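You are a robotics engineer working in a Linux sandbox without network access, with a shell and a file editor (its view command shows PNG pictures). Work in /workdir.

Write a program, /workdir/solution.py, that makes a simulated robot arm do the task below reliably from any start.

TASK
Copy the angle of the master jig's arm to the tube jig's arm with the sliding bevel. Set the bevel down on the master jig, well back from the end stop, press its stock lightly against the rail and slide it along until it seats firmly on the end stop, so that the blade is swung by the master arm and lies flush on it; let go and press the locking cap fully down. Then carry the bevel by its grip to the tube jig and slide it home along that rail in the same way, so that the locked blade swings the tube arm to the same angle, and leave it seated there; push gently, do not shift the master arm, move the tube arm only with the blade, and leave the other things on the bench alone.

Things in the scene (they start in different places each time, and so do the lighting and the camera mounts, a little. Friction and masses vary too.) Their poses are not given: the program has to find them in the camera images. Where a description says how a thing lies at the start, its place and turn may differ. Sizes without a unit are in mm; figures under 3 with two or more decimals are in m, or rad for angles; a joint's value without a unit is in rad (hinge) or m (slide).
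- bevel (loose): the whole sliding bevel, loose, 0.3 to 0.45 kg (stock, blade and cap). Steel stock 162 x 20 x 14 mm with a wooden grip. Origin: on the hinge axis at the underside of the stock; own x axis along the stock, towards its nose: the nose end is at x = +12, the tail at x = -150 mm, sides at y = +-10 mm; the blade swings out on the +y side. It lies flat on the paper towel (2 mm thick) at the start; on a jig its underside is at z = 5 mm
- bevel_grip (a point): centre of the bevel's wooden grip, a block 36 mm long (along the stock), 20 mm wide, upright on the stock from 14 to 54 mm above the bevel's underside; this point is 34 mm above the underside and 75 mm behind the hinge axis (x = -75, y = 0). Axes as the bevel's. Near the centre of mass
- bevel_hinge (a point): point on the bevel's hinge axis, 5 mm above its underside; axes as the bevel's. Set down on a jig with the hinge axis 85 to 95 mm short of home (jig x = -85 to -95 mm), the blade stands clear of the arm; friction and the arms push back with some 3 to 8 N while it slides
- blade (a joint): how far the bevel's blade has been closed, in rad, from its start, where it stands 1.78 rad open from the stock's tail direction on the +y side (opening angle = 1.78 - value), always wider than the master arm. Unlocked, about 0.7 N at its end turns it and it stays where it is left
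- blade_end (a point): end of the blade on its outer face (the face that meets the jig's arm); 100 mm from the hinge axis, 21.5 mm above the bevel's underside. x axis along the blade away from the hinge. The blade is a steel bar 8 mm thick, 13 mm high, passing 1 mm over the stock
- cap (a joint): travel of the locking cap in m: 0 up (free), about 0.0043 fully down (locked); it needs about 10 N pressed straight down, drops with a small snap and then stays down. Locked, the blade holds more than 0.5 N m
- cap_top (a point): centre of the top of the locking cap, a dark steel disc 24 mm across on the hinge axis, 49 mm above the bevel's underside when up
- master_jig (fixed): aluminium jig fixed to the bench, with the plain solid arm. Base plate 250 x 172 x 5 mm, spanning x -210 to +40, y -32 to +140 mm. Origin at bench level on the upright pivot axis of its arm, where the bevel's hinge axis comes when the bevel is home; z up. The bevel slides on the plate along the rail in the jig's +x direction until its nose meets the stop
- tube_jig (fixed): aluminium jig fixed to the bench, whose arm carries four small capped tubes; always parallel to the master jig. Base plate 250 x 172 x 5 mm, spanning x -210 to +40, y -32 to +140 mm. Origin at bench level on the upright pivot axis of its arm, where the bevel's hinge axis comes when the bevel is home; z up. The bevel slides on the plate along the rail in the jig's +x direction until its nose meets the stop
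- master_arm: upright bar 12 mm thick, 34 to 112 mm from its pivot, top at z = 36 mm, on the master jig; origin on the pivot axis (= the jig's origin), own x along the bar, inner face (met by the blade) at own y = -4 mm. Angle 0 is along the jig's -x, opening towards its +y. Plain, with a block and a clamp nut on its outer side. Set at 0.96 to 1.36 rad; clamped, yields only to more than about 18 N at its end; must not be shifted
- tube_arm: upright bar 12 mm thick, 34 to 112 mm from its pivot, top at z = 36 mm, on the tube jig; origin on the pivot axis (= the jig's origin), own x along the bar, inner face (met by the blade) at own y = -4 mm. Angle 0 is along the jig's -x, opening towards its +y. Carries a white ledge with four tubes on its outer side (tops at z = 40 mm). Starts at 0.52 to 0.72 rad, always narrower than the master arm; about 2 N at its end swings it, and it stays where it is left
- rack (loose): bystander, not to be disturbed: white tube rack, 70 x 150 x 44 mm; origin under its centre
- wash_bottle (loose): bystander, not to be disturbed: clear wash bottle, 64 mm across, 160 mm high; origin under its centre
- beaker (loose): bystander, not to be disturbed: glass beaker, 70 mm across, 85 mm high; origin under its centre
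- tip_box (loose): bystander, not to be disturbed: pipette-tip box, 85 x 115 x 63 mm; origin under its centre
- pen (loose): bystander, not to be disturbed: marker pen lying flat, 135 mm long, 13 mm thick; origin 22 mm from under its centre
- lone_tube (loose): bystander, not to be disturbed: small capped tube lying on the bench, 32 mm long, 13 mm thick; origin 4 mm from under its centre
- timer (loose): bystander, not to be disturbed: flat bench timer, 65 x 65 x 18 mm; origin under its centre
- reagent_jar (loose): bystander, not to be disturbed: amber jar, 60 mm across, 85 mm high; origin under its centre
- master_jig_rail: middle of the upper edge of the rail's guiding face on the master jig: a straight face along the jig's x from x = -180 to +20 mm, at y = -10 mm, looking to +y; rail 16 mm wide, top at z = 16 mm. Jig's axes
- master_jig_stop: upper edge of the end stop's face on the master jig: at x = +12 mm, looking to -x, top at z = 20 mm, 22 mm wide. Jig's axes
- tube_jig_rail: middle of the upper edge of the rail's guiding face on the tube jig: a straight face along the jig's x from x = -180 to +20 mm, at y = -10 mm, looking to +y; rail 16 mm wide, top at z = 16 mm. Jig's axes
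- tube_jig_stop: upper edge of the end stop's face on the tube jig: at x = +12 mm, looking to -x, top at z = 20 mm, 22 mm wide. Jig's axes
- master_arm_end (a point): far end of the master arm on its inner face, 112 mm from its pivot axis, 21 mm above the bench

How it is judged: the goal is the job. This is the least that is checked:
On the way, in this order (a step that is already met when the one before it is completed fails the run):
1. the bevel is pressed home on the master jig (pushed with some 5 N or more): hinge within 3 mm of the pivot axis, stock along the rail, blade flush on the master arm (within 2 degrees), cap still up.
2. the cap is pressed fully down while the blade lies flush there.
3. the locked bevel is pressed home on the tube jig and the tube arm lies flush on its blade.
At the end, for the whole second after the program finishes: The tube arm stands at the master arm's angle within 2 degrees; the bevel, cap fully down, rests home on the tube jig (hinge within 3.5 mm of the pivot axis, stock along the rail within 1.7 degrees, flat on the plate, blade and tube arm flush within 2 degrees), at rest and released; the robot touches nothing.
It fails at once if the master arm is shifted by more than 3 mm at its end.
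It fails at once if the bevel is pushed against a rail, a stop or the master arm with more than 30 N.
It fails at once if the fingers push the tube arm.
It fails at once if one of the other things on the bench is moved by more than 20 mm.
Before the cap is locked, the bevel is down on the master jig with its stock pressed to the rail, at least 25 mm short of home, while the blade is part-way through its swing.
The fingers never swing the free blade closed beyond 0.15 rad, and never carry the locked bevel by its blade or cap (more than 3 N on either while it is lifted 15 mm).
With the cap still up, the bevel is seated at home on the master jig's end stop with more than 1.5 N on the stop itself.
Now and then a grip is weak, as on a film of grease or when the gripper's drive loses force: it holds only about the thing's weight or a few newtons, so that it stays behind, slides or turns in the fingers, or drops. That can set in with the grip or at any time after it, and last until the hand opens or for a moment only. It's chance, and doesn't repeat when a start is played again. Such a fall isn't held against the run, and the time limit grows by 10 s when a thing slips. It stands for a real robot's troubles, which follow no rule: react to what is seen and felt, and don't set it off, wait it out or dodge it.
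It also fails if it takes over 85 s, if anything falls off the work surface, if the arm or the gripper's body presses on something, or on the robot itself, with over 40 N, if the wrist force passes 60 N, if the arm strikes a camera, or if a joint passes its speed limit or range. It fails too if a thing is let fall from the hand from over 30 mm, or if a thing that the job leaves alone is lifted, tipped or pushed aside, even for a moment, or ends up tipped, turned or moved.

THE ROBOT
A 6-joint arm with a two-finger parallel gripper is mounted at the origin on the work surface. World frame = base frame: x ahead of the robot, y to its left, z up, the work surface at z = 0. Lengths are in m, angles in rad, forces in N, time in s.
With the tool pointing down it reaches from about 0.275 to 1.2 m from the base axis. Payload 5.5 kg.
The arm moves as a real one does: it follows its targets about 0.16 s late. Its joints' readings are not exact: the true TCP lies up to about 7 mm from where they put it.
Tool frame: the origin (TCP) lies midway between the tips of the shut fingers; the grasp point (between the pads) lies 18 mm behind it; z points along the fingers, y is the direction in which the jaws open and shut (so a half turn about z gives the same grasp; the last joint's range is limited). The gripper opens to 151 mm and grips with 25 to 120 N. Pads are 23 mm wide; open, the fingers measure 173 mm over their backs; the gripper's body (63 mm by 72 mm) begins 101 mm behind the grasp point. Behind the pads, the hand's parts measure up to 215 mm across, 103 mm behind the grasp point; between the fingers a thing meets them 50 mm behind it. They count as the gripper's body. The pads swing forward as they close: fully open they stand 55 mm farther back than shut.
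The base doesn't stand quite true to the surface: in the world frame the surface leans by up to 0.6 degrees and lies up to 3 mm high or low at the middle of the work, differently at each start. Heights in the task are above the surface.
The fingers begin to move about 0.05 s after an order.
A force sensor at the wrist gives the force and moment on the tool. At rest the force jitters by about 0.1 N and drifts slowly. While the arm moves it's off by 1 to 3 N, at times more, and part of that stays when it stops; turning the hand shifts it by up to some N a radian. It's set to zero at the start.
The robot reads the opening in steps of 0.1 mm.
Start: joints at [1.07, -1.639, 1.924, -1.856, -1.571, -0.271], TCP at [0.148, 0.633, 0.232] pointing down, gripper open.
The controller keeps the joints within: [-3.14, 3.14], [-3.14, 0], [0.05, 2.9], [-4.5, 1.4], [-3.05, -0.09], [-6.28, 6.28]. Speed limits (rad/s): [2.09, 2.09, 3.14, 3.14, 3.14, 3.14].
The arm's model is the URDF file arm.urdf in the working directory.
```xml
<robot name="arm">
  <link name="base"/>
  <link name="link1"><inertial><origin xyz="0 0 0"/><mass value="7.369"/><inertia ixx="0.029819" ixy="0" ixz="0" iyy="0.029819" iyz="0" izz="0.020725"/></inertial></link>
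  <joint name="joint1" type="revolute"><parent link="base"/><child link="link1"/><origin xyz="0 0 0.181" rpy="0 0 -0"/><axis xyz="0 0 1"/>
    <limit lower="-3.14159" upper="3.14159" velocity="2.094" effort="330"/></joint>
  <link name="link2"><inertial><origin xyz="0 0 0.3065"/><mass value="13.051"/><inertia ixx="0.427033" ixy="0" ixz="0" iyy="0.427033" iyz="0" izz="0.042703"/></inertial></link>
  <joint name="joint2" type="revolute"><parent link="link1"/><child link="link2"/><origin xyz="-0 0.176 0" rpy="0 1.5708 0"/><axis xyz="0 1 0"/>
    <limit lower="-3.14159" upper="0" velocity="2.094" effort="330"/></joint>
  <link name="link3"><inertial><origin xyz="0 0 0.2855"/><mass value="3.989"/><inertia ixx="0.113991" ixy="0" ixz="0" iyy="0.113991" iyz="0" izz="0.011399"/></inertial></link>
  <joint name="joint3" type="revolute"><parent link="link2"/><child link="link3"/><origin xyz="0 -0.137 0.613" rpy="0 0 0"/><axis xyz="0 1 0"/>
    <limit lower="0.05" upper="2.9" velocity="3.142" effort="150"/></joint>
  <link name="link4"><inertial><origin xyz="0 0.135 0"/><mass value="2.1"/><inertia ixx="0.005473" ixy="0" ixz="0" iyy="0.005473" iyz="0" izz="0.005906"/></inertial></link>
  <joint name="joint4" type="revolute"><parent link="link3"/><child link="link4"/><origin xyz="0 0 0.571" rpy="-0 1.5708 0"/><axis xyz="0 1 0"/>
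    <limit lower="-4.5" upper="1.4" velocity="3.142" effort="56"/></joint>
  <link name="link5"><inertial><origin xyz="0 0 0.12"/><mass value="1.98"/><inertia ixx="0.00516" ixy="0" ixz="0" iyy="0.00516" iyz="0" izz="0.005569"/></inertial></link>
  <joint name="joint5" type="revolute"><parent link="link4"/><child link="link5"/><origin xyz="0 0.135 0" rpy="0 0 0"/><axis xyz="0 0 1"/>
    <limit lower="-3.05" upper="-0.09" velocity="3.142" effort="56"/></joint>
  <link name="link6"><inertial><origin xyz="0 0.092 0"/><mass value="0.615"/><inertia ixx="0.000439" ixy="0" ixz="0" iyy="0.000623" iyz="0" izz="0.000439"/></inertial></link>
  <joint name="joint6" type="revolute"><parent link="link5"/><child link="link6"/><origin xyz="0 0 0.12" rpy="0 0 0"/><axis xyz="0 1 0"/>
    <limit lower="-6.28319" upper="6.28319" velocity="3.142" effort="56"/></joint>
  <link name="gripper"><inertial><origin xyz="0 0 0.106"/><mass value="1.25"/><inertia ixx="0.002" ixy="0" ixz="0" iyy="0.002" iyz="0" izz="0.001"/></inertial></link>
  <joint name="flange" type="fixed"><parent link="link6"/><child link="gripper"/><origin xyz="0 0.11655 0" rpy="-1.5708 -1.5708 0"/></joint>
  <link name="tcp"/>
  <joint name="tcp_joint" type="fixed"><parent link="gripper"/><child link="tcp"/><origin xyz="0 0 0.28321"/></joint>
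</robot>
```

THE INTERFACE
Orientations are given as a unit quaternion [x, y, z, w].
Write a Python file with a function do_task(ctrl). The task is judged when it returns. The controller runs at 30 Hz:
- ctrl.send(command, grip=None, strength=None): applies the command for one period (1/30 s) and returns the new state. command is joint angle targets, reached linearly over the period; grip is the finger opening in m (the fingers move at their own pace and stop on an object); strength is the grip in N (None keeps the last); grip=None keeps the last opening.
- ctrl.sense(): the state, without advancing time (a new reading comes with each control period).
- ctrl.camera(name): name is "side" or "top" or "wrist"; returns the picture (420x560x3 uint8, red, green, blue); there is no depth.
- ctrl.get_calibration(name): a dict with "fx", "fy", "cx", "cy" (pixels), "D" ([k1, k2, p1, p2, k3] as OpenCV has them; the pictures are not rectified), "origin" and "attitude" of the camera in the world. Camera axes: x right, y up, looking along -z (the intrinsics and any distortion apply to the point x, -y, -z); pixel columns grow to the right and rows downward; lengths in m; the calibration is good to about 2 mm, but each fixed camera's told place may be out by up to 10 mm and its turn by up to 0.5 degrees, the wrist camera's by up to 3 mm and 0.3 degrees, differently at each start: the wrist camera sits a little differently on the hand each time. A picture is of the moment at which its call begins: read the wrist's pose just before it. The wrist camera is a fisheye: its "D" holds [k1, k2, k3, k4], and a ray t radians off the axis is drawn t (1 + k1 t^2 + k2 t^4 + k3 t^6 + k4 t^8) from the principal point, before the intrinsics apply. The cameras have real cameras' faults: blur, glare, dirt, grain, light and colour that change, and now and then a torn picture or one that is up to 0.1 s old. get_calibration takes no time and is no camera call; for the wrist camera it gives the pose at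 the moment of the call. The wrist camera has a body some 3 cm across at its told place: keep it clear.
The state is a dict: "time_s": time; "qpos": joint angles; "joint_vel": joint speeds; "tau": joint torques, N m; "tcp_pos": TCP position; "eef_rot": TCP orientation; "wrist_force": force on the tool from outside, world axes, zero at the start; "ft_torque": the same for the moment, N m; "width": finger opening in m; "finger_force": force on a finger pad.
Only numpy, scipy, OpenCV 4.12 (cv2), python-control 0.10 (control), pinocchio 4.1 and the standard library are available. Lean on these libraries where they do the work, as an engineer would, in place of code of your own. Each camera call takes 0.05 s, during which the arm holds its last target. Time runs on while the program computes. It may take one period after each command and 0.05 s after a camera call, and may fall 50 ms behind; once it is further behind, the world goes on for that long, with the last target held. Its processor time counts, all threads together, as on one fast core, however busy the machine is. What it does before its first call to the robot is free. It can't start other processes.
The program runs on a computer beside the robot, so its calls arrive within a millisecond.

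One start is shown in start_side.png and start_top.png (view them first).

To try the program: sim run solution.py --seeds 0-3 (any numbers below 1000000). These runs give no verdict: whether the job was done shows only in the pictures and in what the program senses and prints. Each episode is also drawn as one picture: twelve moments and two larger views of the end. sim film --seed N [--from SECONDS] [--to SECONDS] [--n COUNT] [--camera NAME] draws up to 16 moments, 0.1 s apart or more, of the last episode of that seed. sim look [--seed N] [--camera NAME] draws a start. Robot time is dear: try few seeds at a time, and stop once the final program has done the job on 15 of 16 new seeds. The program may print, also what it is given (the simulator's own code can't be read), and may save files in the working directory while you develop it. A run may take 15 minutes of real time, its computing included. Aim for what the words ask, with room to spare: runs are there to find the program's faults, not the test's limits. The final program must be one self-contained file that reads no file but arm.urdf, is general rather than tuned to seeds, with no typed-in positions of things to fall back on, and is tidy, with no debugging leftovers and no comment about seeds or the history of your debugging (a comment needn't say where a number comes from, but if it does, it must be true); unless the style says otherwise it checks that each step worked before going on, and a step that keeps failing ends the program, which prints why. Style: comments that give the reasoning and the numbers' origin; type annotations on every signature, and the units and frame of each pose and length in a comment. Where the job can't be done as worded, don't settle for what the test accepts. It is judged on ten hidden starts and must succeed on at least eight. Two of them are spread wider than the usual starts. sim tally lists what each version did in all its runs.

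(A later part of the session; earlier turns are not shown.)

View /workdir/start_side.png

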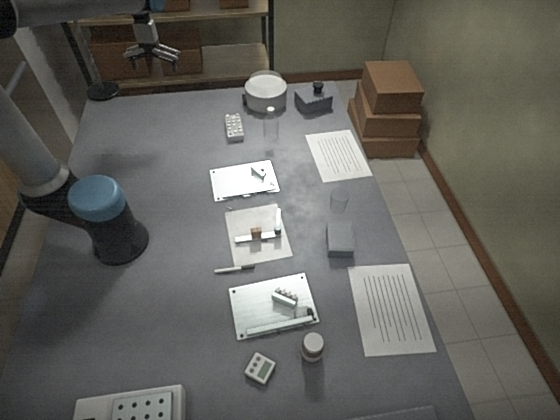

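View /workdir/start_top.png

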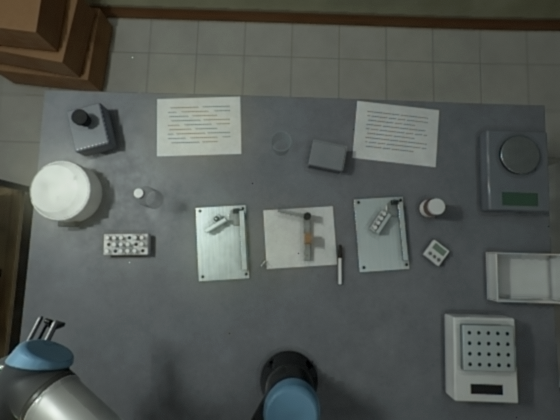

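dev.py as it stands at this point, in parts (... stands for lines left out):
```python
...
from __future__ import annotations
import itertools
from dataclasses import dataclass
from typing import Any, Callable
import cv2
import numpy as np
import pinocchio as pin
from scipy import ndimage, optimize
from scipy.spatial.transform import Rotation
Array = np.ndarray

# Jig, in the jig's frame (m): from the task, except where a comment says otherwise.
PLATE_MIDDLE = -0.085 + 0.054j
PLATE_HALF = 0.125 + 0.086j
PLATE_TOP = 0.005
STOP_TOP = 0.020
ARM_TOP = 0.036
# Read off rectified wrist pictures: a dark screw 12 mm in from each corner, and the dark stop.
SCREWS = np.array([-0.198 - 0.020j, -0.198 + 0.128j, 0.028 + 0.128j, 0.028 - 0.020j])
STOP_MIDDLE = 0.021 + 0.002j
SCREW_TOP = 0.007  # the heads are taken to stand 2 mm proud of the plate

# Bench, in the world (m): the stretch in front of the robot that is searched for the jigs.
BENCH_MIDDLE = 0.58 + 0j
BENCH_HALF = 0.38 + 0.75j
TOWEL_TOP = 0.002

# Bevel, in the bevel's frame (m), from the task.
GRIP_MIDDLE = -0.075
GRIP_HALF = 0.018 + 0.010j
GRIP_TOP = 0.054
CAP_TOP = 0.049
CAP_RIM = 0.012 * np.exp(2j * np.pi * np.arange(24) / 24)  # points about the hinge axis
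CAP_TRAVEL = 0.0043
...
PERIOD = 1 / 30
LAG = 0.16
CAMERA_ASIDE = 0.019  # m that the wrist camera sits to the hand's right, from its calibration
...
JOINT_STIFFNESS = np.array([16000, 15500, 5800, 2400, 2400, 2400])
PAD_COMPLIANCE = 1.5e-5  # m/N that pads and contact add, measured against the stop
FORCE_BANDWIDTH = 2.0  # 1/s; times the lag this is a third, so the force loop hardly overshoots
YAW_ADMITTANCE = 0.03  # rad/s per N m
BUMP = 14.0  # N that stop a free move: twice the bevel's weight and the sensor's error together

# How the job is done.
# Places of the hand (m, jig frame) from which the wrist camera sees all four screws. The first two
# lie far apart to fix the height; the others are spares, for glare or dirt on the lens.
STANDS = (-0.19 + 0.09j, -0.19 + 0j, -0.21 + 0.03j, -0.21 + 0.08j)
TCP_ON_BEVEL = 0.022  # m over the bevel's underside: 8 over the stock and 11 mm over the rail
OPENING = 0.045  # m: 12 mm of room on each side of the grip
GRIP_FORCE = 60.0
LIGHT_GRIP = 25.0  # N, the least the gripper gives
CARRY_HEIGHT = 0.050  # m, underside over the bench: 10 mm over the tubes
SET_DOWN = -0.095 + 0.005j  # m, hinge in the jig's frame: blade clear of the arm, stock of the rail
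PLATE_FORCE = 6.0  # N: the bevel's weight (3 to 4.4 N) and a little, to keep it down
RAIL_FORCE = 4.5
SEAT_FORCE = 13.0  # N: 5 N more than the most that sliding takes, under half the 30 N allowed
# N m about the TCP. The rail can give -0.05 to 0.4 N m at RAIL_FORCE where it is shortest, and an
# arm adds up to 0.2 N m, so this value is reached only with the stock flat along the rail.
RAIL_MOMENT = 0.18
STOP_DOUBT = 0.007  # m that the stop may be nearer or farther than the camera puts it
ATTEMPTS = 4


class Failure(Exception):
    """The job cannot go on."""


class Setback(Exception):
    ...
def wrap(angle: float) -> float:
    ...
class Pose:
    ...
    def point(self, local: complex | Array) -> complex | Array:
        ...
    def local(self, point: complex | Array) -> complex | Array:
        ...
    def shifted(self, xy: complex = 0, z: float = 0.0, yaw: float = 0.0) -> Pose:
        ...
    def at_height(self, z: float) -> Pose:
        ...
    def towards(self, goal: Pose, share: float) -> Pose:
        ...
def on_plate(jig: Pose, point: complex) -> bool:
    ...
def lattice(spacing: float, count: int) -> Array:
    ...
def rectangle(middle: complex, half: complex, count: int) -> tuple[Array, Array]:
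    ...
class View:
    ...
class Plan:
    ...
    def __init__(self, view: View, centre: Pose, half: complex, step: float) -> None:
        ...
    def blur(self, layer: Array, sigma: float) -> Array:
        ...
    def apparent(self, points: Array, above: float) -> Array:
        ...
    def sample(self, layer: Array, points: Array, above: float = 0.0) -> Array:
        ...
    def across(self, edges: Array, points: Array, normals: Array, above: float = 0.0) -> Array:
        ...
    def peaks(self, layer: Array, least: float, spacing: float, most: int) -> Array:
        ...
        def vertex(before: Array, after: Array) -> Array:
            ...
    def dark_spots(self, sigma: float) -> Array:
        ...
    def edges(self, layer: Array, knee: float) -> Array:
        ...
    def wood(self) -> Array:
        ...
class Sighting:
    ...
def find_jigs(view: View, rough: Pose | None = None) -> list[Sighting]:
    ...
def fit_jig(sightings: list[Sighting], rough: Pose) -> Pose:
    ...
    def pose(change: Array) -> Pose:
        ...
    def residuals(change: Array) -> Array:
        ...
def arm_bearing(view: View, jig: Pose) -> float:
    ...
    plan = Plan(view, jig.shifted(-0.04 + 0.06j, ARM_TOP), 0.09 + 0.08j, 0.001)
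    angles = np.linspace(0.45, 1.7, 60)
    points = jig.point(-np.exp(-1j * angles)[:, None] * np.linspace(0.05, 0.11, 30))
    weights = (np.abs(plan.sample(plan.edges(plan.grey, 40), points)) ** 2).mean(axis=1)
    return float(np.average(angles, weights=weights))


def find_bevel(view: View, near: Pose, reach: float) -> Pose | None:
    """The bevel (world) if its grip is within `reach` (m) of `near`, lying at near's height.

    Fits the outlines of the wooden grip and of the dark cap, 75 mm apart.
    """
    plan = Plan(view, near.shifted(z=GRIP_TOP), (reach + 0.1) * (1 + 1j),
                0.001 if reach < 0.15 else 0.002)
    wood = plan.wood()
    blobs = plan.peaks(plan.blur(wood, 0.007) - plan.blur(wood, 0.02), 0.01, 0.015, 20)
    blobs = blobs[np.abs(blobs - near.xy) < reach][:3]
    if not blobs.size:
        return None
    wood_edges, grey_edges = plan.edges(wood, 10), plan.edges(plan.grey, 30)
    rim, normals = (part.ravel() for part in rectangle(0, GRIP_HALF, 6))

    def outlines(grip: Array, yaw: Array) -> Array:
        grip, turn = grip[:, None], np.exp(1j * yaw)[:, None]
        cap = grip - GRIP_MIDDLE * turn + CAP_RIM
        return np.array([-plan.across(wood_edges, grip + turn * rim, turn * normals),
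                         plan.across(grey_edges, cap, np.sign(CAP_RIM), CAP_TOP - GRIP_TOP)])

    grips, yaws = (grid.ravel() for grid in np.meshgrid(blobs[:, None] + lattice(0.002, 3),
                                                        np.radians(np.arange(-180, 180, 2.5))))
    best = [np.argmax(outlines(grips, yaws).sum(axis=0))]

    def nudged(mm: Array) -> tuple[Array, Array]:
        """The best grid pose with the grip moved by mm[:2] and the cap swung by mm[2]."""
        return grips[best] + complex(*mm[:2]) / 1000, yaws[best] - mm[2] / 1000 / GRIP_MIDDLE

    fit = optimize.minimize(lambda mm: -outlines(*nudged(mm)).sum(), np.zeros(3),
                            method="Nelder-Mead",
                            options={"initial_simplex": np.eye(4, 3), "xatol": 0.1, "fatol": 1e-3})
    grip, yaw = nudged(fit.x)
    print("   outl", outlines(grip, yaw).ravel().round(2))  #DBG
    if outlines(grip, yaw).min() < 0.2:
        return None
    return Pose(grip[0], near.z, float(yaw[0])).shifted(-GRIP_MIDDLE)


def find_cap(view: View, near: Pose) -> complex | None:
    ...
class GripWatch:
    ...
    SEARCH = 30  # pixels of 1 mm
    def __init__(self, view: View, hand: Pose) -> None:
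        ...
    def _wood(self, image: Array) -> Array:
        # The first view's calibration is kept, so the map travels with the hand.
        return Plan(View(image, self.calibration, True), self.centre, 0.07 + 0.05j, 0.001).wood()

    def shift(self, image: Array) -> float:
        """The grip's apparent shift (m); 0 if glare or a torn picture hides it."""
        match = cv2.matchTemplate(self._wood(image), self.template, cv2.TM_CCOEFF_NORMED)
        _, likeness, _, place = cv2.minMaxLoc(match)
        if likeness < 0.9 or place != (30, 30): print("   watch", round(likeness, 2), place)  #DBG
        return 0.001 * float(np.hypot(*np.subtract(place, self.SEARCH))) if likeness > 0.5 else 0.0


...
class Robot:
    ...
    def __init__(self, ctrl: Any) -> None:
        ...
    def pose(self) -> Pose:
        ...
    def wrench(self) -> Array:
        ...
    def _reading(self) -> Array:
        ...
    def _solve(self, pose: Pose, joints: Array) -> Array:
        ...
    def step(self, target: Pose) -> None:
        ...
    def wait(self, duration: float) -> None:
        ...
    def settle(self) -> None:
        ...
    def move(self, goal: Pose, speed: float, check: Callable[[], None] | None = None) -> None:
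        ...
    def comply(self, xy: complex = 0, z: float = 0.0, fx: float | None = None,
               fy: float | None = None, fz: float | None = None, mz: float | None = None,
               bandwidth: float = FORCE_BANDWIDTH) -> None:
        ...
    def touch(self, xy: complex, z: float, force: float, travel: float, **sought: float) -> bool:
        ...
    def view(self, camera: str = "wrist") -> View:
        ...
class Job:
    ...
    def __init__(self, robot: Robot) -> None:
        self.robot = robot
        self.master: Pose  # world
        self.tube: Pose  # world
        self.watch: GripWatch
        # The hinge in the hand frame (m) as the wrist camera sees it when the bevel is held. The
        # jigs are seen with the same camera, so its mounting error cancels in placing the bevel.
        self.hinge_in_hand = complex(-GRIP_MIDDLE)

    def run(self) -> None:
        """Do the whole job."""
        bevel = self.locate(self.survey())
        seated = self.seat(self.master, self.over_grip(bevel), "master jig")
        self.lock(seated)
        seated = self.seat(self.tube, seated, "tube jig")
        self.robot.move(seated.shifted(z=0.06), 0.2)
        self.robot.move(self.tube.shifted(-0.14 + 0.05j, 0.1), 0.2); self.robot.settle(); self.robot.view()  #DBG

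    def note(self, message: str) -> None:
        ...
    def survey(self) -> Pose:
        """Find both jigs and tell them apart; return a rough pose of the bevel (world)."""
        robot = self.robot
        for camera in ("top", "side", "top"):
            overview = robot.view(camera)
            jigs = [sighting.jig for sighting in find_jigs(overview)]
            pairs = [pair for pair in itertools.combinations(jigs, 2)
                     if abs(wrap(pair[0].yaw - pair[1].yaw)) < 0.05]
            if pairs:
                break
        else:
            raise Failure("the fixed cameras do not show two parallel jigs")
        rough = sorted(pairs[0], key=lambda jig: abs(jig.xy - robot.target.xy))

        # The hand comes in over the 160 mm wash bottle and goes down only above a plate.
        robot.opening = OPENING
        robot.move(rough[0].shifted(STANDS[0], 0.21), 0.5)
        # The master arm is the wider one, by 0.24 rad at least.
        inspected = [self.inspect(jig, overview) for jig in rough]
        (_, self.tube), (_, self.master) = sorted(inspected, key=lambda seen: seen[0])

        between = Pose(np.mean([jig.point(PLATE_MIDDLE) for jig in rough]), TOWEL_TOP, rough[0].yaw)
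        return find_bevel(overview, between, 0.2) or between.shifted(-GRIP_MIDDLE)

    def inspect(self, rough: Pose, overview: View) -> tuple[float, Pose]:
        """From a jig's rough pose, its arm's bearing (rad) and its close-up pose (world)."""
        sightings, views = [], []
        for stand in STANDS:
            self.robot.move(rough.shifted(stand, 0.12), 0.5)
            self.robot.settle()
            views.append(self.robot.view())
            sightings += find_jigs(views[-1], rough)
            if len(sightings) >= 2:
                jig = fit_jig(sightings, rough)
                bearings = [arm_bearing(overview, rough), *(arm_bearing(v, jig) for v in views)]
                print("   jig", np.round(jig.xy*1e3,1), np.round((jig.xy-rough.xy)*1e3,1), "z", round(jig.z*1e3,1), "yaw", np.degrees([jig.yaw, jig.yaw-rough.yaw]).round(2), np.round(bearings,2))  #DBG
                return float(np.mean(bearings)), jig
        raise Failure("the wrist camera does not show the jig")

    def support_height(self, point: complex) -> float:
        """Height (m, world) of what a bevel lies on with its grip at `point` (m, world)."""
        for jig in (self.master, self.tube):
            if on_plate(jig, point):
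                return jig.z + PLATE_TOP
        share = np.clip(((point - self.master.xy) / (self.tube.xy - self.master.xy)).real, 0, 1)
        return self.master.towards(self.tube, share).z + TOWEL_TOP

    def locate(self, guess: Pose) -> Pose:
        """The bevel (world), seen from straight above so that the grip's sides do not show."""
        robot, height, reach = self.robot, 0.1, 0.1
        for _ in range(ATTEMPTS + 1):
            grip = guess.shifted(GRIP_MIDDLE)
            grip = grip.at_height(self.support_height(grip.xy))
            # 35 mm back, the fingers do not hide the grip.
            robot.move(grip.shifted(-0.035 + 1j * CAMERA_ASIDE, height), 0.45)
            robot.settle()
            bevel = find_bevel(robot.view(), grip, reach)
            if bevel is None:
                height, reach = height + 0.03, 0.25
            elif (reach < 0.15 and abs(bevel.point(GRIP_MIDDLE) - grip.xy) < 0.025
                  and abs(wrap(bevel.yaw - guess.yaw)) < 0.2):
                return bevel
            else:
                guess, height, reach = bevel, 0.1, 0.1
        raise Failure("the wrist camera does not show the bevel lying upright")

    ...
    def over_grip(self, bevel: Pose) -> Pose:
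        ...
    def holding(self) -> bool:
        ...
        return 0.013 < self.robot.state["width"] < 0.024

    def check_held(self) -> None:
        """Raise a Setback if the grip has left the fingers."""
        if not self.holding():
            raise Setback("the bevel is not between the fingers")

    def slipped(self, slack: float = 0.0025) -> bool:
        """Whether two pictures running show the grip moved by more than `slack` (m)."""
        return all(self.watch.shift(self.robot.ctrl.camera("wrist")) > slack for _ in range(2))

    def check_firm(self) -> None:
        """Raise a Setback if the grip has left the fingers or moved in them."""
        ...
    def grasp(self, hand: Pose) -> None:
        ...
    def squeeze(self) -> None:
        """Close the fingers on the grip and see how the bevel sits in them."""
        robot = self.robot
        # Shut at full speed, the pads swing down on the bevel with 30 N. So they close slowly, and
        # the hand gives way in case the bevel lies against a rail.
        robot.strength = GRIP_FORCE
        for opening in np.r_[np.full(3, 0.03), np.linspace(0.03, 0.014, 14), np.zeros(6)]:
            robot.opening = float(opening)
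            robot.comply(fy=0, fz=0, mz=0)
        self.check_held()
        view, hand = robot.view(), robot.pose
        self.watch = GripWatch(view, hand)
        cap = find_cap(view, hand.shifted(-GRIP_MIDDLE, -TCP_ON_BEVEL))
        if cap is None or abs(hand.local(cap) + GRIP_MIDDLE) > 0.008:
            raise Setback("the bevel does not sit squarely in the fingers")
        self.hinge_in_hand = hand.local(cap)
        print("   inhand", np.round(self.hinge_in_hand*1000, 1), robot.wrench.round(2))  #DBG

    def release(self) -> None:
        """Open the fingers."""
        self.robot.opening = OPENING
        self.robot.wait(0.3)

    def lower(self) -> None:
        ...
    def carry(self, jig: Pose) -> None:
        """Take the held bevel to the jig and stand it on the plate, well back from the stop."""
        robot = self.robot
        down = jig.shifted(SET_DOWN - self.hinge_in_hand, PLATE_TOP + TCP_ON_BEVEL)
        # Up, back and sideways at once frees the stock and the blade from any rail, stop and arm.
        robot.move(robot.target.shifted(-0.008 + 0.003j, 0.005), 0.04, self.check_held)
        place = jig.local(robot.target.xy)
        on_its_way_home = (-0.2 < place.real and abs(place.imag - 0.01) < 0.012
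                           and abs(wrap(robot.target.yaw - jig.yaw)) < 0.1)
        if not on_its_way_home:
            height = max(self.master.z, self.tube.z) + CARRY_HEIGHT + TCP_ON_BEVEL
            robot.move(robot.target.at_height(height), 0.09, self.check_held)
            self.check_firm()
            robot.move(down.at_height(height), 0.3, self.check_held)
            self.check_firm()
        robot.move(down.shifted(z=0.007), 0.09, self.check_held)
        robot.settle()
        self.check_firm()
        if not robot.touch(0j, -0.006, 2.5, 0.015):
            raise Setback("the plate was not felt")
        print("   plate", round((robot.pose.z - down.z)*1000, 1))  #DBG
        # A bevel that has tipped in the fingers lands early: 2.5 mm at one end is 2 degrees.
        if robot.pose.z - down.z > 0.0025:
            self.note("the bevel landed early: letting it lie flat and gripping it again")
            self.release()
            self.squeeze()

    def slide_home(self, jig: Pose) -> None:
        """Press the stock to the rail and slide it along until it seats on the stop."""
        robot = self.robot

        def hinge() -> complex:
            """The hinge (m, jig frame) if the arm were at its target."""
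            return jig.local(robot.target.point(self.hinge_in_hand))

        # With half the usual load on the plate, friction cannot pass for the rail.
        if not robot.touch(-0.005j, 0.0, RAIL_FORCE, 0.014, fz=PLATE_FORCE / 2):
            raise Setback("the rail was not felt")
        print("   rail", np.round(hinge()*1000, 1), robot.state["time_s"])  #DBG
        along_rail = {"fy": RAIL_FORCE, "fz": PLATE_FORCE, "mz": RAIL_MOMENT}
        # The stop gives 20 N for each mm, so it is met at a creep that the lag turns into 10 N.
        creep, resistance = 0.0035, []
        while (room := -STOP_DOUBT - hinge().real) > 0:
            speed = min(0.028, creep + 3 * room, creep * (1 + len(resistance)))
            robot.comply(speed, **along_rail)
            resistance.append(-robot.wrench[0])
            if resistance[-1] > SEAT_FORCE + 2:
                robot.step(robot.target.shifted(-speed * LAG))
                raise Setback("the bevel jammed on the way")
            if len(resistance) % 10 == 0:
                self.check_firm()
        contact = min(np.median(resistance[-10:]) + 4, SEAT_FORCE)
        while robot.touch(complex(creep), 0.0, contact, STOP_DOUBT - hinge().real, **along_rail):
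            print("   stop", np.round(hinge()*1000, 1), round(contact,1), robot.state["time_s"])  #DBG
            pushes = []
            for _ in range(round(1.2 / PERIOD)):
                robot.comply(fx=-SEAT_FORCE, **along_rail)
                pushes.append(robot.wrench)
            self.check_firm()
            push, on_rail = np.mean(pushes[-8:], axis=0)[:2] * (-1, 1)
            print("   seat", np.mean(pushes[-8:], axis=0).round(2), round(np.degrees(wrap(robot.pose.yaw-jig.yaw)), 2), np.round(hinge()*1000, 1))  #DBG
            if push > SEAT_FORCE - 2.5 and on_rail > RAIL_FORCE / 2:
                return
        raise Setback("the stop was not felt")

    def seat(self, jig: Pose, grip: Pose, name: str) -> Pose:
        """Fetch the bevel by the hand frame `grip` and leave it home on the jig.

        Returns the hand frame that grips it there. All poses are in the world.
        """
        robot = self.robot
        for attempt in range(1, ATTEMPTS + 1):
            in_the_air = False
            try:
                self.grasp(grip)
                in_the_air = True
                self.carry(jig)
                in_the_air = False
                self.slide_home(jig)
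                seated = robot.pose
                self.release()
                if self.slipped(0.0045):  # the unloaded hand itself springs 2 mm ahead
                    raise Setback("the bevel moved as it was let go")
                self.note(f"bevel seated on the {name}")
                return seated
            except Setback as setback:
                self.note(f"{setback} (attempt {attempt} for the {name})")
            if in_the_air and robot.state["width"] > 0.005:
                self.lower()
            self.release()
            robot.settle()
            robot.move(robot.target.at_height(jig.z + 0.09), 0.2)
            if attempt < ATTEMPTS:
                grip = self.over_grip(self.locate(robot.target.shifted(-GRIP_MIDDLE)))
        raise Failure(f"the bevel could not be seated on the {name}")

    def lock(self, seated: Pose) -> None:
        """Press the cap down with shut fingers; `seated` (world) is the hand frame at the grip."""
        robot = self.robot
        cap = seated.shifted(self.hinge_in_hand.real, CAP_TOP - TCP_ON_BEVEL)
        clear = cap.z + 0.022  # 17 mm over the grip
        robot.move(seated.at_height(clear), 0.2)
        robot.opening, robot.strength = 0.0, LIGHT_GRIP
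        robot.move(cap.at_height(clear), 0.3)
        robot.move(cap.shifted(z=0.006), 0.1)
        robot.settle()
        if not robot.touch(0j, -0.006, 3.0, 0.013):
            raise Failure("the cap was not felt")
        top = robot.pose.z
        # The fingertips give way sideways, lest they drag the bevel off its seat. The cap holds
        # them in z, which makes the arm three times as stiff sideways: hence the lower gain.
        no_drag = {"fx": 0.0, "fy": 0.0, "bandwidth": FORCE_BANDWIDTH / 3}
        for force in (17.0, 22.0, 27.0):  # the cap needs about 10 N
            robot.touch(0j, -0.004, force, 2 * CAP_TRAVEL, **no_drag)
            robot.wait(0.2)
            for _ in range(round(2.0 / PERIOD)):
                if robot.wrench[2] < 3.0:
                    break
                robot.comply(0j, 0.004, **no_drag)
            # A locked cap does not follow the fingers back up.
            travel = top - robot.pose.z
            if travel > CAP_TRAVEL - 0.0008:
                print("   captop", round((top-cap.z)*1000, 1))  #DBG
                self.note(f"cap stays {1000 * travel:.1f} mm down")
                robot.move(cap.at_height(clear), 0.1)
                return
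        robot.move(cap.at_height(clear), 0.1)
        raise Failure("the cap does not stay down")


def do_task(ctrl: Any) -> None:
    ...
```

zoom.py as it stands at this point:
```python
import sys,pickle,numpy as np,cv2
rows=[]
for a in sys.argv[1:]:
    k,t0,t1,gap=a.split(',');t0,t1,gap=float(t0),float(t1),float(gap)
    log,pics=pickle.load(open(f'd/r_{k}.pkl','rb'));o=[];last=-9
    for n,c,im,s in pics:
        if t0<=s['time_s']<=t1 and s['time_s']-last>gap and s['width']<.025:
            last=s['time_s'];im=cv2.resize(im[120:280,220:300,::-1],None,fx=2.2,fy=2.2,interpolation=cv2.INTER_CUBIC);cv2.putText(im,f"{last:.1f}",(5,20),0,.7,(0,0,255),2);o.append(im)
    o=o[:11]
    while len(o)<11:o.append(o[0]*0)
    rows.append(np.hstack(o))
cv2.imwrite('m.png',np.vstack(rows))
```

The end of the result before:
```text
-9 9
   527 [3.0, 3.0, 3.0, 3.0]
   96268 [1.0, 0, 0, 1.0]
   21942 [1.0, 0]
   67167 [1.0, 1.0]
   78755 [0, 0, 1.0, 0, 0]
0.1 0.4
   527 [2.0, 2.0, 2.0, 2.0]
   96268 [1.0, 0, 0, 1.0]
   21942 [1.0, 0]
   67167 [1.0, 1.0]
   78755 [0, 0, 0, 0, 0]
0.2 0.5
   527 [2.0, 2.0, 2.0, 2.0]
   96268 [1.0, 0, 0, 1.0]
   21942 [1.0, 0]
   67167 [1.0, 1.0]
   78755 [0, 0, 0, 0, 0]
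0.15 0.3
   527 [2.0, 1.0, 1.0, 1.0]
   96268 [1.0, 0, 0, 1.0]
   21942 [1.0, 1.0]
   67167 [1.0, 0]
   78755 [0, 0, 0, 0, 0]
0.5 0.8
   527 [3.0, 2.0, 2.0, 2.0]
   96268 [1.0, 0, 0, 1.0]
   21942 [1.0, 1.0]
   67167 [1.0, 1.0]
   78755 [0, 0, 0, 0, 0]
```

```bash
cd /workdir; cat > ed.py <<'E'
s=open('dev.py').read()
def rep(a,b):
    global s
    assert s.count(a)==1,(s.count(a),a)
    s=s.replace(a,b)
def between(a,b,new):
    global s
    i=s.index(a);j=s.index(b,i);s=s[:i]+new+s[j:]
def save(): open('dev.py','w').write(s)
E
python - <<'E'
exec(open('ed.py').read())
rep('''SCREW_TOP = 0.007  # the heads are taken to stand 2 mm proud of the plate
''','')
s=s.replace('SCREW_TOP','PLATE_TOP')
rep('''        return Plan(View(image, self.calibration, True), self.centre, 0.07 + 0.05j, 0.001).wood()
''','''        wood = Plan(View(image, self.calibration, True), self.centre, 0.07 + 0.05j, 0.001).wood()
        # Clipped to a silhouette, it does not change as light and shade play on the grip's faces.
        return np.clip(wood / max(float(np.percentile(wood, 97)), 0.01), 0.15, 0.3)
''')
rep("slack: float = 0.0025","slack: float = 0.0035")
rep("self.slipped(0.0045)","self.slipped(0.0055)")
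rep('''        if likeness < 0.9 or place != (30, 30): print''','''        if likeness < 0.8 or np.hypot(place[0]-30,place[1]-30)>2.5: print''')
rep('"""Close the fingers on the grip and see how the bevel sits in them."""','"""Close the fingers on the grip and start watching it."""')
between('''        view, hand = robot.view(), robot.pose
        self.watch''','''    def release''','''        self.watch = GripWatch(robot.view(), robot.pose)

    def sight_hinge(self) -> None:
        """See where the hinge is in the hand; over the bare plate, where the cap stands out."""
        view, hand = self.robot.view(), self.robot.pose
        cap = find_cap(view, hand.shifted(-GRIP_MIDDLE, -TCP_ON_BEVEL))
        if cap is None or abs(hand.local(cap) + GRIP_MIDDLE) > 0.009:
            raise Setback("the bevel does not sit squarely in the fingers")
        self.hinge_in_hand = hand.local(cap)
        print("   inhand", np.round(self.hinge_in_hand*1000, 1))  #DBG

''')
between('''        down = jig.shifted(SET_DOWN''','''    def slide_home''','''        level = jig.z + PLATE_TOP + TCP_ON_BEVEL

        def over_plate(height: float) -> Pose:
            """The hand frame (world), at `height` (m), that has the bevel over its landing."""
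            return jig.shifted(SET_DOWN - self.hinge_in_hand).at_height(height)

        # Up, back and sideways at once frees the stock and the blade from any rail, stop and arm.
        robot.move(robot.target.shifted(-0.008 + 0.003j, 0.005), 0.04, self.check_held)
        place = jig.local(robot.target.xy)
        if (-0.2 < place.real < GRIP_MIDDLE and abs(place.imag - 0.01) < 0.012
                and abs(wrap(robot.target.yaw - jig.yaw)) < 0.1):
            # It lies along this rail already, and nothing is in the way back.
            robot.move(over_plate(level + HOVER), 0.12, self.check_held)
        else:
            height = max(self.master.z, self.tube.z) + CARRY_HEIGHT + TCP_ON_BEVEL
            robot.move(robot.target.at_height(height), 0.09, self.check_held)
            self.check_firm()
            robot.move(over_plate(height), 0.3, self.check_held)
        self.check_firm()
        self.sight_hinge()
        robot.move(over_plate(level + HOVER), 0.09, self.check_held)
        robot.settle()
        self.check_firm()
        if not robot.touch(0j, -0.006, 2.5, HOVER + 0.011):
            raise Setback("the plate was not felt")
        print("   plate", round((robot.pose.z - level)*1000, 1))  #DBG
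        # A bevel that has tipped in the fingers lands early (2.5 mm at one end is 2 degrees); one
        # that was picked off a rail lands late, and the fingers would foul this rail.
        if abs(robot.pose.z - level) > 0.0025:
            self.note("the bevel landed off height: letting it lie flat and gripping it again")
            self.release()
            robot.move(robot.target.at_height(level), 0.05)
            self.squeeze()
            self.sight_hinge()

''')
rep('''PLATE_FORCE = 6.0''','''HOVER = 0.007  # m over the plate from where the bevel is let down by feel
PLATE_FORCE = 6.0''')
rep("STOP_DOUBT = 0.007","STOP_DOUBT = 0.009")
rep("ATTEMPTS = 4","ATTEMPTS = 6")
rep("range(ATTEMPTS + 1):\n            grip","range(ATTEMPTS):\n            grip")
rep("robot.touch(-0.005j, 0.0, RAIL_FORCE, 0.014","robot.touch(-0.004j, 0.0, RAIL_FORCE, 0.014")
rep("""        # The stop gives 20 N for each mm, so it is met at a creep that the lag turns into 10 N.
        creep, resistance = 0.0035, []""","""        # Against the stop each mm costs 20 N, so the last stretch is taken at a creep.
        creep, resistance = 0.0045, []""")
rep("cap.shifted(z=0.006), 0.1","cap.shifted(z=0.008), 0.1")
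rep("robot.touch(0j, -0.006, 3.0, 0.013)","robot.touch(0j, -0.007, 3.0, 0.017)")
save()
E
cat > t4.py <<'E'
from dev import *
import glob,pickle,sys,io,contextlib
def arm_angle(view,jig):
    plan=Plan(view,jig.shifted(-.04+.06j,ARM_TOP),.09+.08j,.001)
    e=plan.edges(plan.grey,40)
    a=np.radians(np.arange(24,84,.25))[:,None]; along=-np.exp(-1j*a); out=-1j*along; W=np.exp(1j*jig.yaw)
    r=np.linspace(.04,.106,30)
    s1=plan.across(e,jig.point(along*r+out*.004),out*W); s2=plan.across(e,jig.point(along*r+out*.016),out*W)
    sc=np.abs(s1)+np.abs(s2);k=sc.argmax()
    return np.degrees(a[k,0]),round(s1[k],2),round(s2[k],2),plan
rows=[]
for k in (96268,21942,67167):
    log,pics=pickle.load(open(f'd/r_{k}.pkl','rb'))
    V=[View(np.sort([p[2] for p in pics[i:i+3]],axis=0)[1],pics[i][1],pics[i][0]=='wrist') for i in (0,3,6,9,12,len(pics)-3)]
    with contextlib.redirect_stdout(io.StringIO()):
        R=sorted([s.jig for s in find_jigs(V[0])][:2],key=lambda j:-j.xy.imag)
        J=[fit_jig(find_jigs(V[1+2*i],R[i])+find_jigs(V[2+2*i],R[i]),R[i]) for i in (0,1)]
    m=int(arm_bearing(V[0],R[1])>arm_bearing(V[0],R[0]))
    res=[arm_angle(V[0],R[m]),arm_angle(V[1+2*m],J[m]),arm_angle(V[2+2*m],J[m]),arm_angle(V[5],J[1-m])]
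    print([r[:3] for r in res]);o=[]
    for r in res:
        im=cv2.resize(np.clip(r[3].rgb,0,255).astype(np.uint8)[...,::-1],None,fx=2.6,fy=2.6,interpolation=cv2.INTER_CUBIC);al=-np.exp(-1j*np.radians(res[1][0]))
        for d in (.004,.016):
            for rr in np.linspace(.034,.112,8):
                p=((al*rr-1j*al*d+.13+.02j)*1000+.5+.5j)*2.6;cv2.circle(im,(int(p.real),int(p.imag)),1,(0,0,255),-1)
        o.append(im)
    rows.append(np.hstack(o))
cv2.imwrite('m.png',np.vstack(rows))
E
python t4.py
```

View /workdir/m.png

```text
[(np.float64(59.99999999999999), np.float64(0.68), np.float64(-0.64)), (np.float64(58.5), np.float64(0.68), np.float64(-0.57)), (np.float64(59.00000000000001), np.float64(0.53), np.float64(-0.49)), (np.float64(58.5), np.float64(0.67), np.float64(-0.51))]
[(np.float64(70.0), np.float64(0.65), np.float64(-0.64)), (np.float64(68.0), np.float64(0.59), np.float64(-0.55)), (np.float64(68.0), np.float64(0.44), np.float64(-0.5)), (np.float64(68.5), np.float64(0.55), np.float64(-0.66))]
[(np.float64(76.25), np.float64(0.57), np.float64(-0.6)), (np.float64(73.75), np.float64(0.43), np.float64(-0.45)), (np.float64(82.75), np.float64(-0.4), np.float64(0.28)), (np.float64(75.25), np.float64(0.55), np.float64(-0.66))]
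```

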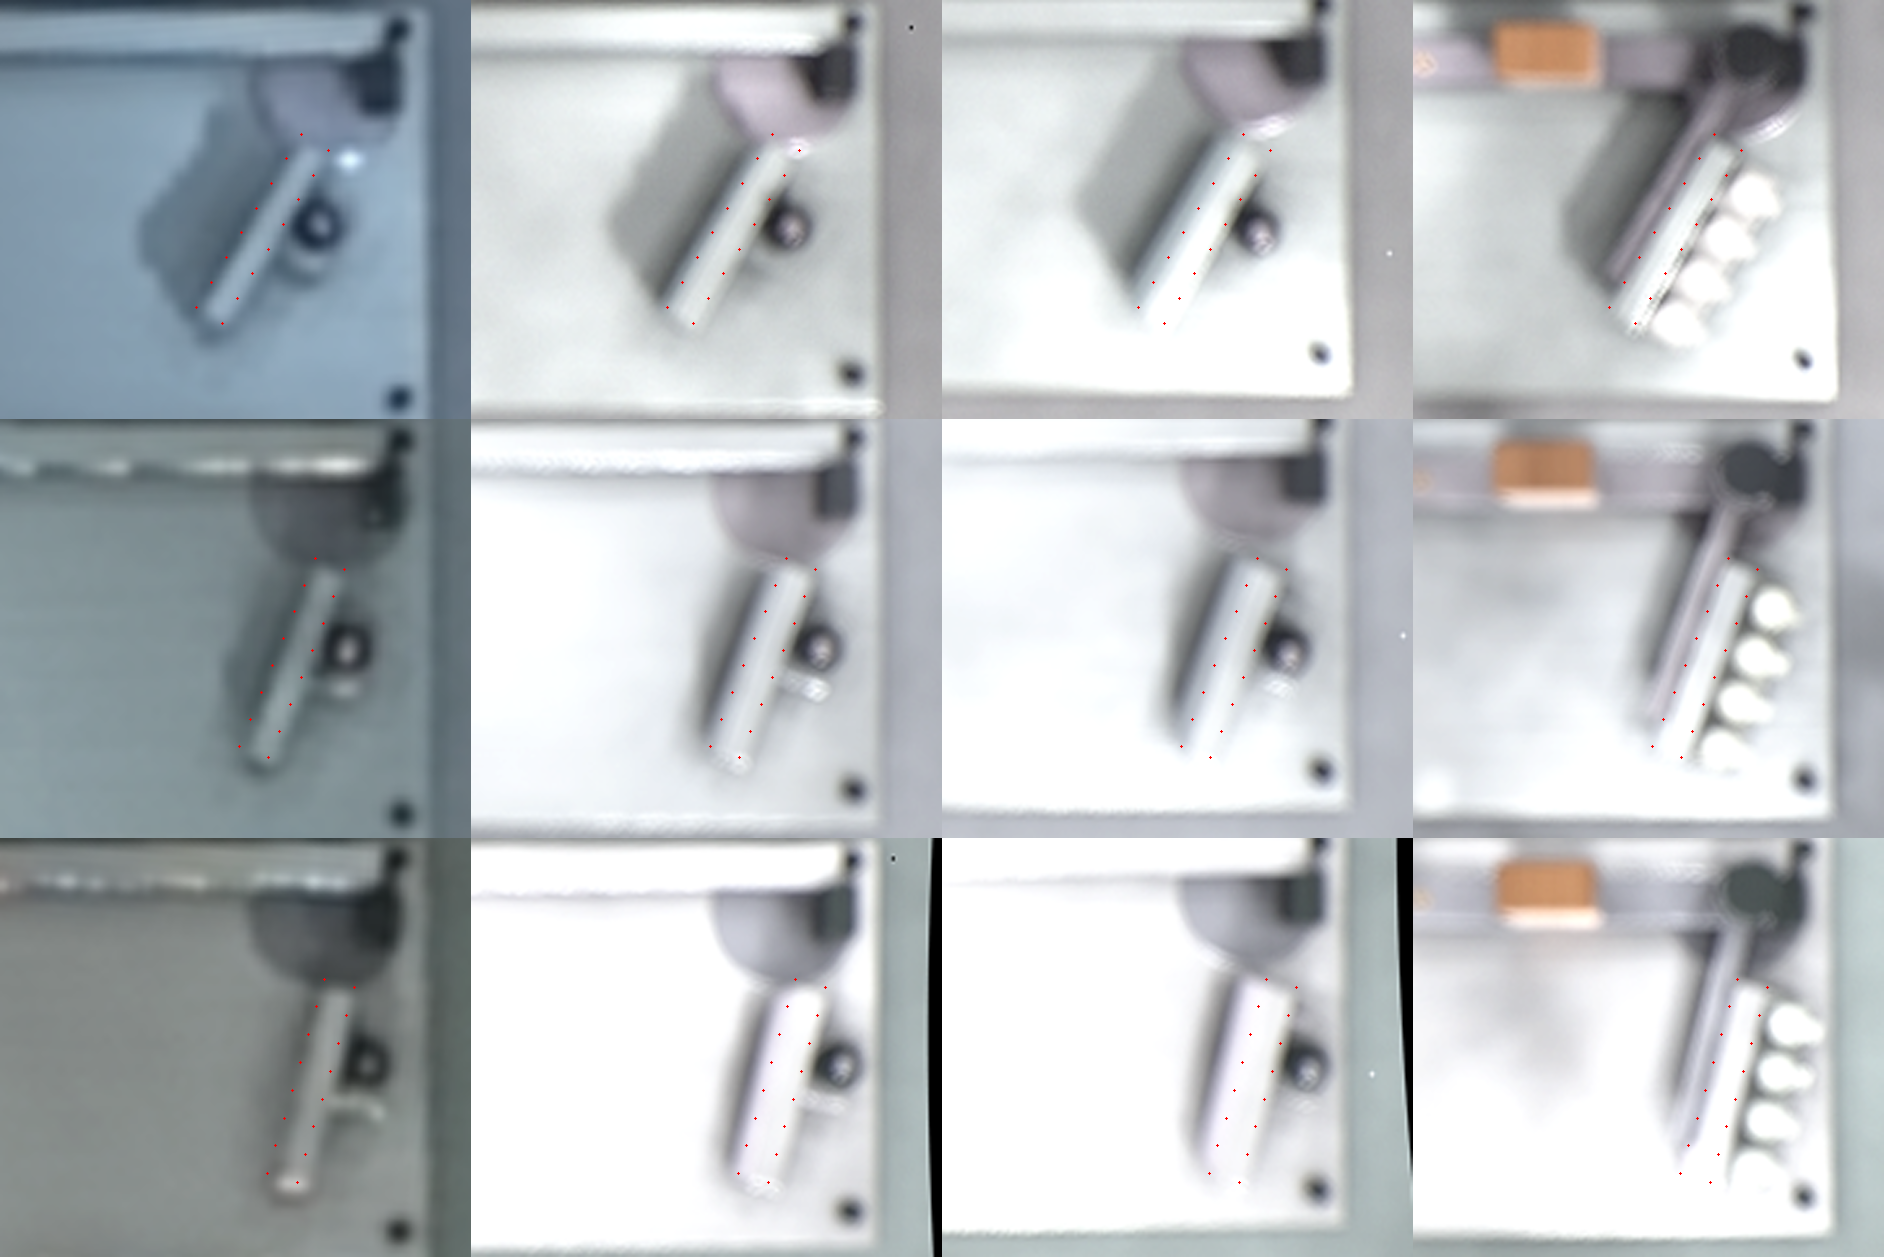

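```bash
cd /workdir; python - <<'E'
exec(open('ed.py').read())
rep('''def find_bevel(''','''def arm_angle(view: View, jig: Pose) -> float | None:
    """The angle (rad) of the jig's arm, whose top shows as a bright band; None if washed out."""
    plan = Plan(view, jig.shifted(-0.04 + 0.06j, ARM_TOP), 0.09 + 0.08j, 0.001)
    edges = plan.edges(plan.grey, 40)
    angles = np.linspace(0.45, 1.5, 211)
    along = -np.exp(1j * (jig.yaw - angles))[:, None]
    line, outward = jig.xy + along * np.linspace(0.04, 0.106, 30), -1j * along
    inner, outer = (plan.across(edges, line + face * outward, outward) for face in ARM_FACES)
    band = inner - outer
    return float(angles[band.argmax()]) if band.max() > 0.7 else None


def find_bevel(''')
rep('''ARM_TOP = 0.036
''','''ARM_TOP = 0.036
ARM_FACES = (0.004, 0.016)  # inner and outer, from the line through the pivot
''')
between('''        self.robot.move(seated.shifted(z=0.06), 0.2)''','''    def note(''','''        self.robot.move(seated.shifted(z=0.06), 0.2)
        self.compare_arms()

''')
rep('''        self.watch: GripWatch
''','''        self.master_angle: float | None = None  # rad, by the wrist camera
        self.watch: GripWatch
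''')
rep('''        inspected = [self.inspect(jig, overview) for jig in rough]
        (_, self.tube), (_, self.master) = sorted(inspected, key=lambda seen: seen[0])
''','''        inspected = sorted((self.inspect(jig, overview) for jig in rough), key=lambda seen: seen[0])
        (_, self.tube, _), (_, self.master, self.master_angle) = inspected
''')
rep('''-> tuple[float, Pose]:
        """From a jig's rough pose, its arm's bearing (rad) and its close-up pose (world)."""''','''-> tuple[float, Pose, float | None]:
        """Look closely at a jig: its arm's bearing (rad), its pose (world), its arm's angle."""''')
rep("return float(np.mean(bearings)), jig","return float(np.mean(bearings)), jig, arm_angle(views[0], jig)")
rep("rough.shifted(stand, 0.12), 0.5","rough.shifted(stand, STAND_HEIGHT), 0.5")
rep('''TCP_ON_BEVEL = 0.022''','''STAND_HEIGHT = 0.12  # m, TCP over the bench
TCP_ON_BEVEL = 0.022''')
rep('''    def support_height(''','''    def compare_arms(self) -> None:
        """Look at the tube arm as the master arm was looked at, and say how they compare."""
        self.robot.move(self.tube.shifted(STANDS[0], STAND_HEIGHT), 0.4)
        self.robot.settle()
        tube_angle = arm_angle(self.robot.view(), self.tube)
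        if tube_angle is None or self.master_angle is None:
            self.note("done; the pictures are too washed out to compare the arms' angles")
            return
        master, tube = np.degrees([self.master_angle, tube_angle])
        reading = f"the master arm reads {master:.1f} degrees, the tube arm {tube:.1f}"
        if abs(master - tube) > 3:  # the 2 degrees allowed and 1 for the reading
            raise Failure(reading)
        self.note(f"done; {reading}")

    def support_height(''')
save()
E
cat > r.sh <<'E'
cat dev.py $2 harness.py > t.py; for s in $1; do sim run t.py --seeds $s | grep -v -e sight -e ' res ' -e printed -e ' jig (' -e ' cap 0' -e '^1 run' > log_$s.txt & done; wait; for s in $1; do cat log_$s.txt; done
E
sh r.sh "0 2 23 28"; sh r.sh "6 7 8 9"
```

```text
seed 0: ran (57.25 s)
  peaks (forces smoothed over 0.04 s; joint_speed as a share of its limit): {'wrist_N': 21.64, 'joint_speed': 0.57}
    key 342
       outl [0.26 0.63]
       outl [0.34 0.66]
       inhand (76.5-2.5j)
       plate 0.7
       rail (-95-1.8j) 20.5833
       stop (0.1-2.4j) 6.3 26.75
       seat [-12.63   4.75   6.69   0.18] 0.37 (1.2-2.8j)
     28.3 s  bevel seated on the master jig
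       captop -0.6
     33.6 s  cap stays 4.6 mm down
       inhand (75.5-1j)
       plate 1.3
       rail (-95-1.3j) 46.4333
       stop (-1.1-2.6j) 8.3 52.3333
       seat [-12.65   4.22   6.56   0.18] -0.04 (0.1-2.5j)
     53.9 s  bevel seated on the tube jig
     55.8 s  done; the pictures are too washed out to compare the arms' angles
seed 0 drawn, picture: /workdir/pics/film_25_0.png
seed 2: ran (56.25 s)
  peaks (forces smoothed over 0.04 s; joint_speed as a share of its limit): {'wrist_N': 20.11, 'joint_speed': 0.53}
    key 527
       outl [0.46 0.77]
       outl [0.61 0.74]
       inhand (75-2j)
       plate 0.9
       rail (-95-0.1j) 20.45
       stop (-1-0.9j) 6.7 26.3833
       seat [-12.54   4.85   6.67   0.18] -0.06 (0.1-1.2j)
     27.9 s  bevel seated on the master jig
       captop 0.4
     33.2 s  cap stays 4.7 mm down
       inhand (74.5-1j)
       plate 0.7
       rail (-95-0.1j) 45.5
       stop (-1.4-0.8j) 8.3 51.3333
       seat [-12.94   4.19   7.13   0.17] -0.1 (-0.1-1j)
       watch 0.91 (27, 30)
     52.9 s  bevel seated on the tube jig
     54.8 s  done; the master arm reads 67.6 degrees, the tube arm 68.5
seed 2 drawn, picture: /workdir/pics/film_27_2.png
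seed 23: ran (57.3 s, 0.05 s of it while the program computed)
  peaks (forces smoothed over 0.04 s; joint_speed as a share of its limit): {'wrist_N': 19.43, 'joint_speed': 0.55}
    key 71051
       outl [0.41 0.76]
       outl [0.64 0.74]
       inhand (76-2j)
       plate 0.6
       rail (-95+0j) 20.4
       stop (-0.5-0.6j) 7.0 26.4333
       seat [-12.45   4.84   6.62   0.19] 0.09 (0.5-0.9j)
     28.0 s  bevel seated on the master jig
       captop -1.0
     33.5 s  cap stays 4.6 mm down
       inhand (76-2j)
       plate 0.7
       rail (-95-0.6j) 46.3167
       stop (-0.4-2j) 8.6 52.3833
       seat [-12.95   4.4    7.16   0.18] -0.2 (0.9-2j)
     53.9 s  bevel seated on the tube jig
     55.9 s  done; the pictures are too washed out to compare the arms' angles
seed 23 drawn, picture: /workdir/pics/film_28_23.png
seed 28: ran (65.38 s)
  peaks (forces smoothed over 0.04 s; joint_speed as a share of its limit): {'wrist_N': 20.89, 'joint_speed': 0.58}
    key 20482
       outl [0.48 0.79]
       outl [0.53 0.67]
       watch 0.57 (29, 30)
       watch 0.36 (0, 34)
       inhand (74+3j)
       watch 0.47 (0, 33)
       plate 0.2
       rail (-95+1.6j) 19.65
       watch 0.38 (60, 53)
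       watch 0.37 (60, 54)
       watch 0.36 (60, 54)
       watch 0.38 (6, 37)
       watch 0.38 (60, 56)
       watch 0.4 (0, 42)
       watch 0.37 (58, 56)
       watch 0.41 (60, 56)
       watch 0.43 (60, 56)
       watch 0.41 (60, 57)
       stop (-3.8-0.1j) 6.7 24.95
       watch 0.39 (59, 56)
       seat [-12.13   4.1    6.39   0.14] -0.39 (-2.2-0.1j)
       watch 0.41 (0, 31)
     26.5 s  bevel seated on the master jig
       captop 0.5
     31.8 s  cap stays 4.7 mm down
       watch 0.41 (60, 29)
       watch 0.55 (60, 27)
       watch 0.54 (60, 27)
     40.3 s  the bevel slipped in the fingers (attempt 1 for the tube jig)
       outl [0.5  0.68]
       inhand (78+0.5j)
       plate 3.8
     51.9 s  the bevel landed off height: letting it lie flat and gripping it again
       inhand (76-0.5j)
       rail (-97-0.6j) 54.7
       watch 0.46 (60, 29)
       watch 0.45 (60, 29)
       watch 0.45 (60, 29)
       watch 0.45 (60, 29)
       watch 0.45 (60, 29)
       stop (-2.1-1.8j) 8.3 60.4667
       watch 0.45 (60, 29)
       seat [-12.67   4.89   6.98   0.18] -0.22 (-1.1-2.2j)
       watch 0.46 (60, 28)
     62.0 s  bevel seated on the tube jig
    Gave up: the master arm reads 68.8 degrees, the tube arm 74.5.
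seed 28 drawn, picture: /workdir/pics/film_26_28.png
seed 6: ran (64.85 s, 0.07 s of it while the program computed)
  peaks (forces smoothed over 0.04 s; joint_speed as a share of its limit): {'wrist_N': 21.47, 'joint_speed': 0.59}
    key 38146
       outl [0.44 0.79]
       outl [0.11 0.51]
       outl [0.44 0.73]
       outl [0.3  0.39]
       outl [0.42 0.6 ]
       outl [0.4  0.76]
       watch 0.71 (28, 30)
       inhand (74.5+1j)
       plate 1.3
       rail (-95+2.2j) 28.0167
       watch 0.79 (29, 30)
       watch 0.79 (29, 30)
       watch 0.8 (29, 30)
       stop (-1.9+0.3j) 6.5 33.75
       seat [-13.13   4.2    7.76   0.18] -0.53 (-0.1+0.1j)
       watch 0.94 (27, 31)
     35.3 s  bevel seated on the master jig
       captop -2.2
     40.9 s  cap stays 4.7 mm down
       watch 0.8 (30, 30)
       watch 0.78 (31, 30)
       inhand (75-2j)
       watch 0.79 (31, 31)
       plate 1.9
       rail (-95-0.9j) 53.5
       stop (1.3-2.2j) 7.8 59.9333
       seat [-12.38   4.82   6.48   0.18] -0.33 (2.2-2.4j)
     61.5 s  bevel seated on the tube jig
     63.4 s  done; the master arm reads 73.9 degrees, the tube arm 76.5
seed 6 drawn, picture: /workdir/pics/film_29_6.png
seed 7: ran (63.57 s, 0.12 s of it while the program computed)
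  peaks (forces smoothed over 0.04 s; joint_speed as a share of its limit): {'wrist_N': 20.04, 'joint_speed': 0.58}
    key 72806
       outl [0.4  0.77]
       outl [0.61 0.78]
       watch 0.75 (29, 30)
       watch 0.74 (29, 31)
       inhand (76-1j)
       watch 0.72 (29, 30)
       plate 0.4
       rail (-95-1j) 20.6333
       watch 0.7 (28, 31)
       watch 0.7 (28, 31)
       watch 0.71 (29, 31)
       watch 0.7 (29, 30)
       watch 0.7 (29, 30)
       watch 0.7 (29, 30)
       watch 0.7 (29, 30)
       watch 0.7 (29, 30)
       watch 0.72 (29, 30)
       watch 0.71 (29, 30)
       stop (-1.1-2.2j) 6.3 26.5333
       watch 0.71 (29, 30)
       seat [-12.59   4.78   6.56   0.18] -0.14 (0.1-2.7j)
       watch 0.68 (27, 31)
     28.1 s  bevel seated on the master jig
       captop -0.1
     33.4 s  cap stays 4.6 mm down
     38.2 s  the bevel is not between the fingers (attempt 1 for the tube jig)
       outl [0.59 0.57]
       watch 0.73 (30, 30)
       inhand (75.5-0j)
       plate -0.2
       rail (-95-0.8j) 52.7167
       stop (-1-2.8j) 7.7 58.65
       seat [-12.77   4.15   7.02   0.18] -0.32 (0.4-2.7j)
       watch 0.87 (27, 29)
     60.2 s  bevel seated on the tube jig
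     62.1 s  done; the master arm reads 71.6 degrees, the tube arm 72.5
seed 7 drawn, picture: /workdir/pics/film_31_7.png
seed 8: ran (55.65 s)
  peaks (forces smoothed over 0.04 s; joint_speed as a share of its limit): {'wrist_N': 20.76, 'joint_speed': 0.51}
    key 57183
       outl [0.41 0.81]
       outl [0.63 0.79]
       inhand (75+3j)
       plate 0.6
       rail (-95+3.1j) 19.0167
       stop (-2+2.4j) 6.4 24.7167
       seat [-13.02   4.19   7.35   0.18] -0.0 (-0.4+2.2j)
     26.3 s  bevel seated on the master jig
       captop -0.4
     31.5 s  cap stays 4.6 mm down
       watch 0.88 (33, 30)
       watch 0.93 (33, 30)
       inhand (77-1j)
       watch 0.96 (33, 30)
       plate 6.5
     41.5 s  the bevel landed off height: letting it lie flat and gripping it again
       inhand (77-1j)
       rail (-95-0.2j) 44.5
       stop (0.4-1.1j) 7.9 50.7333
       seat [-12.44   5.03   6.75   0.17] -0.06 (1.2-1.3j)
     52.3 s  bevel seated on the tube jig
     54.2 s  done; the pictures are too washed out to compare the arms' angles
seed 8 drawn, picture: /workdir/pics/film_30_8.png
seed 9: ran (66.47 s, 0.05 s of it while the program computed)
  peaks (forces smoothed over 0.04 s; joint_speed as a share of its limit): {'wrist_N': 28.18, 'joint_speed': 0.58}
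    key 9133
       outl [0.39 0.78]
       outl [0.61 0.77]
       watch 0.68 (34, 30)
       watch 0.67 (34, 30)
     14.2 s  the bevel slipped in the fingers (attempt 1 for the master jig)
       outl [0.61 0.78]
       inhand (75+0j)
       plate 0.7
       rail (-95+2j) 29.3667
       stop (-1.9+1j) 6.4 35.1
       seat [-12.76   4.18   7.08   0.17] 0.0 (-0.2+1j)
     36.6 s  bevel seated on the master jig
       captop -0.9
     42.1 s  cap stays 4.7 mm down
       inhand (74-3j)
       plate 4.7
     52.8 s  the bevel landed off height: letting it lie flat and gripping it again
       inhand (75-4j)
       rail (-94+0.1j) 55.75
       stop (-1.4-0.9j) 7.8 61.55
       seat [-12.5    4.75   6.31   0.18] 0.04 (-0.6-1.2j)
     63.1 s  bevel seated on the tube jig
     65.0 s  done; the master arm reads 69.6 degrees, the tube arm 71.3
seed 9 drawn, picture: /workdir/pics/film_32_9.png
```

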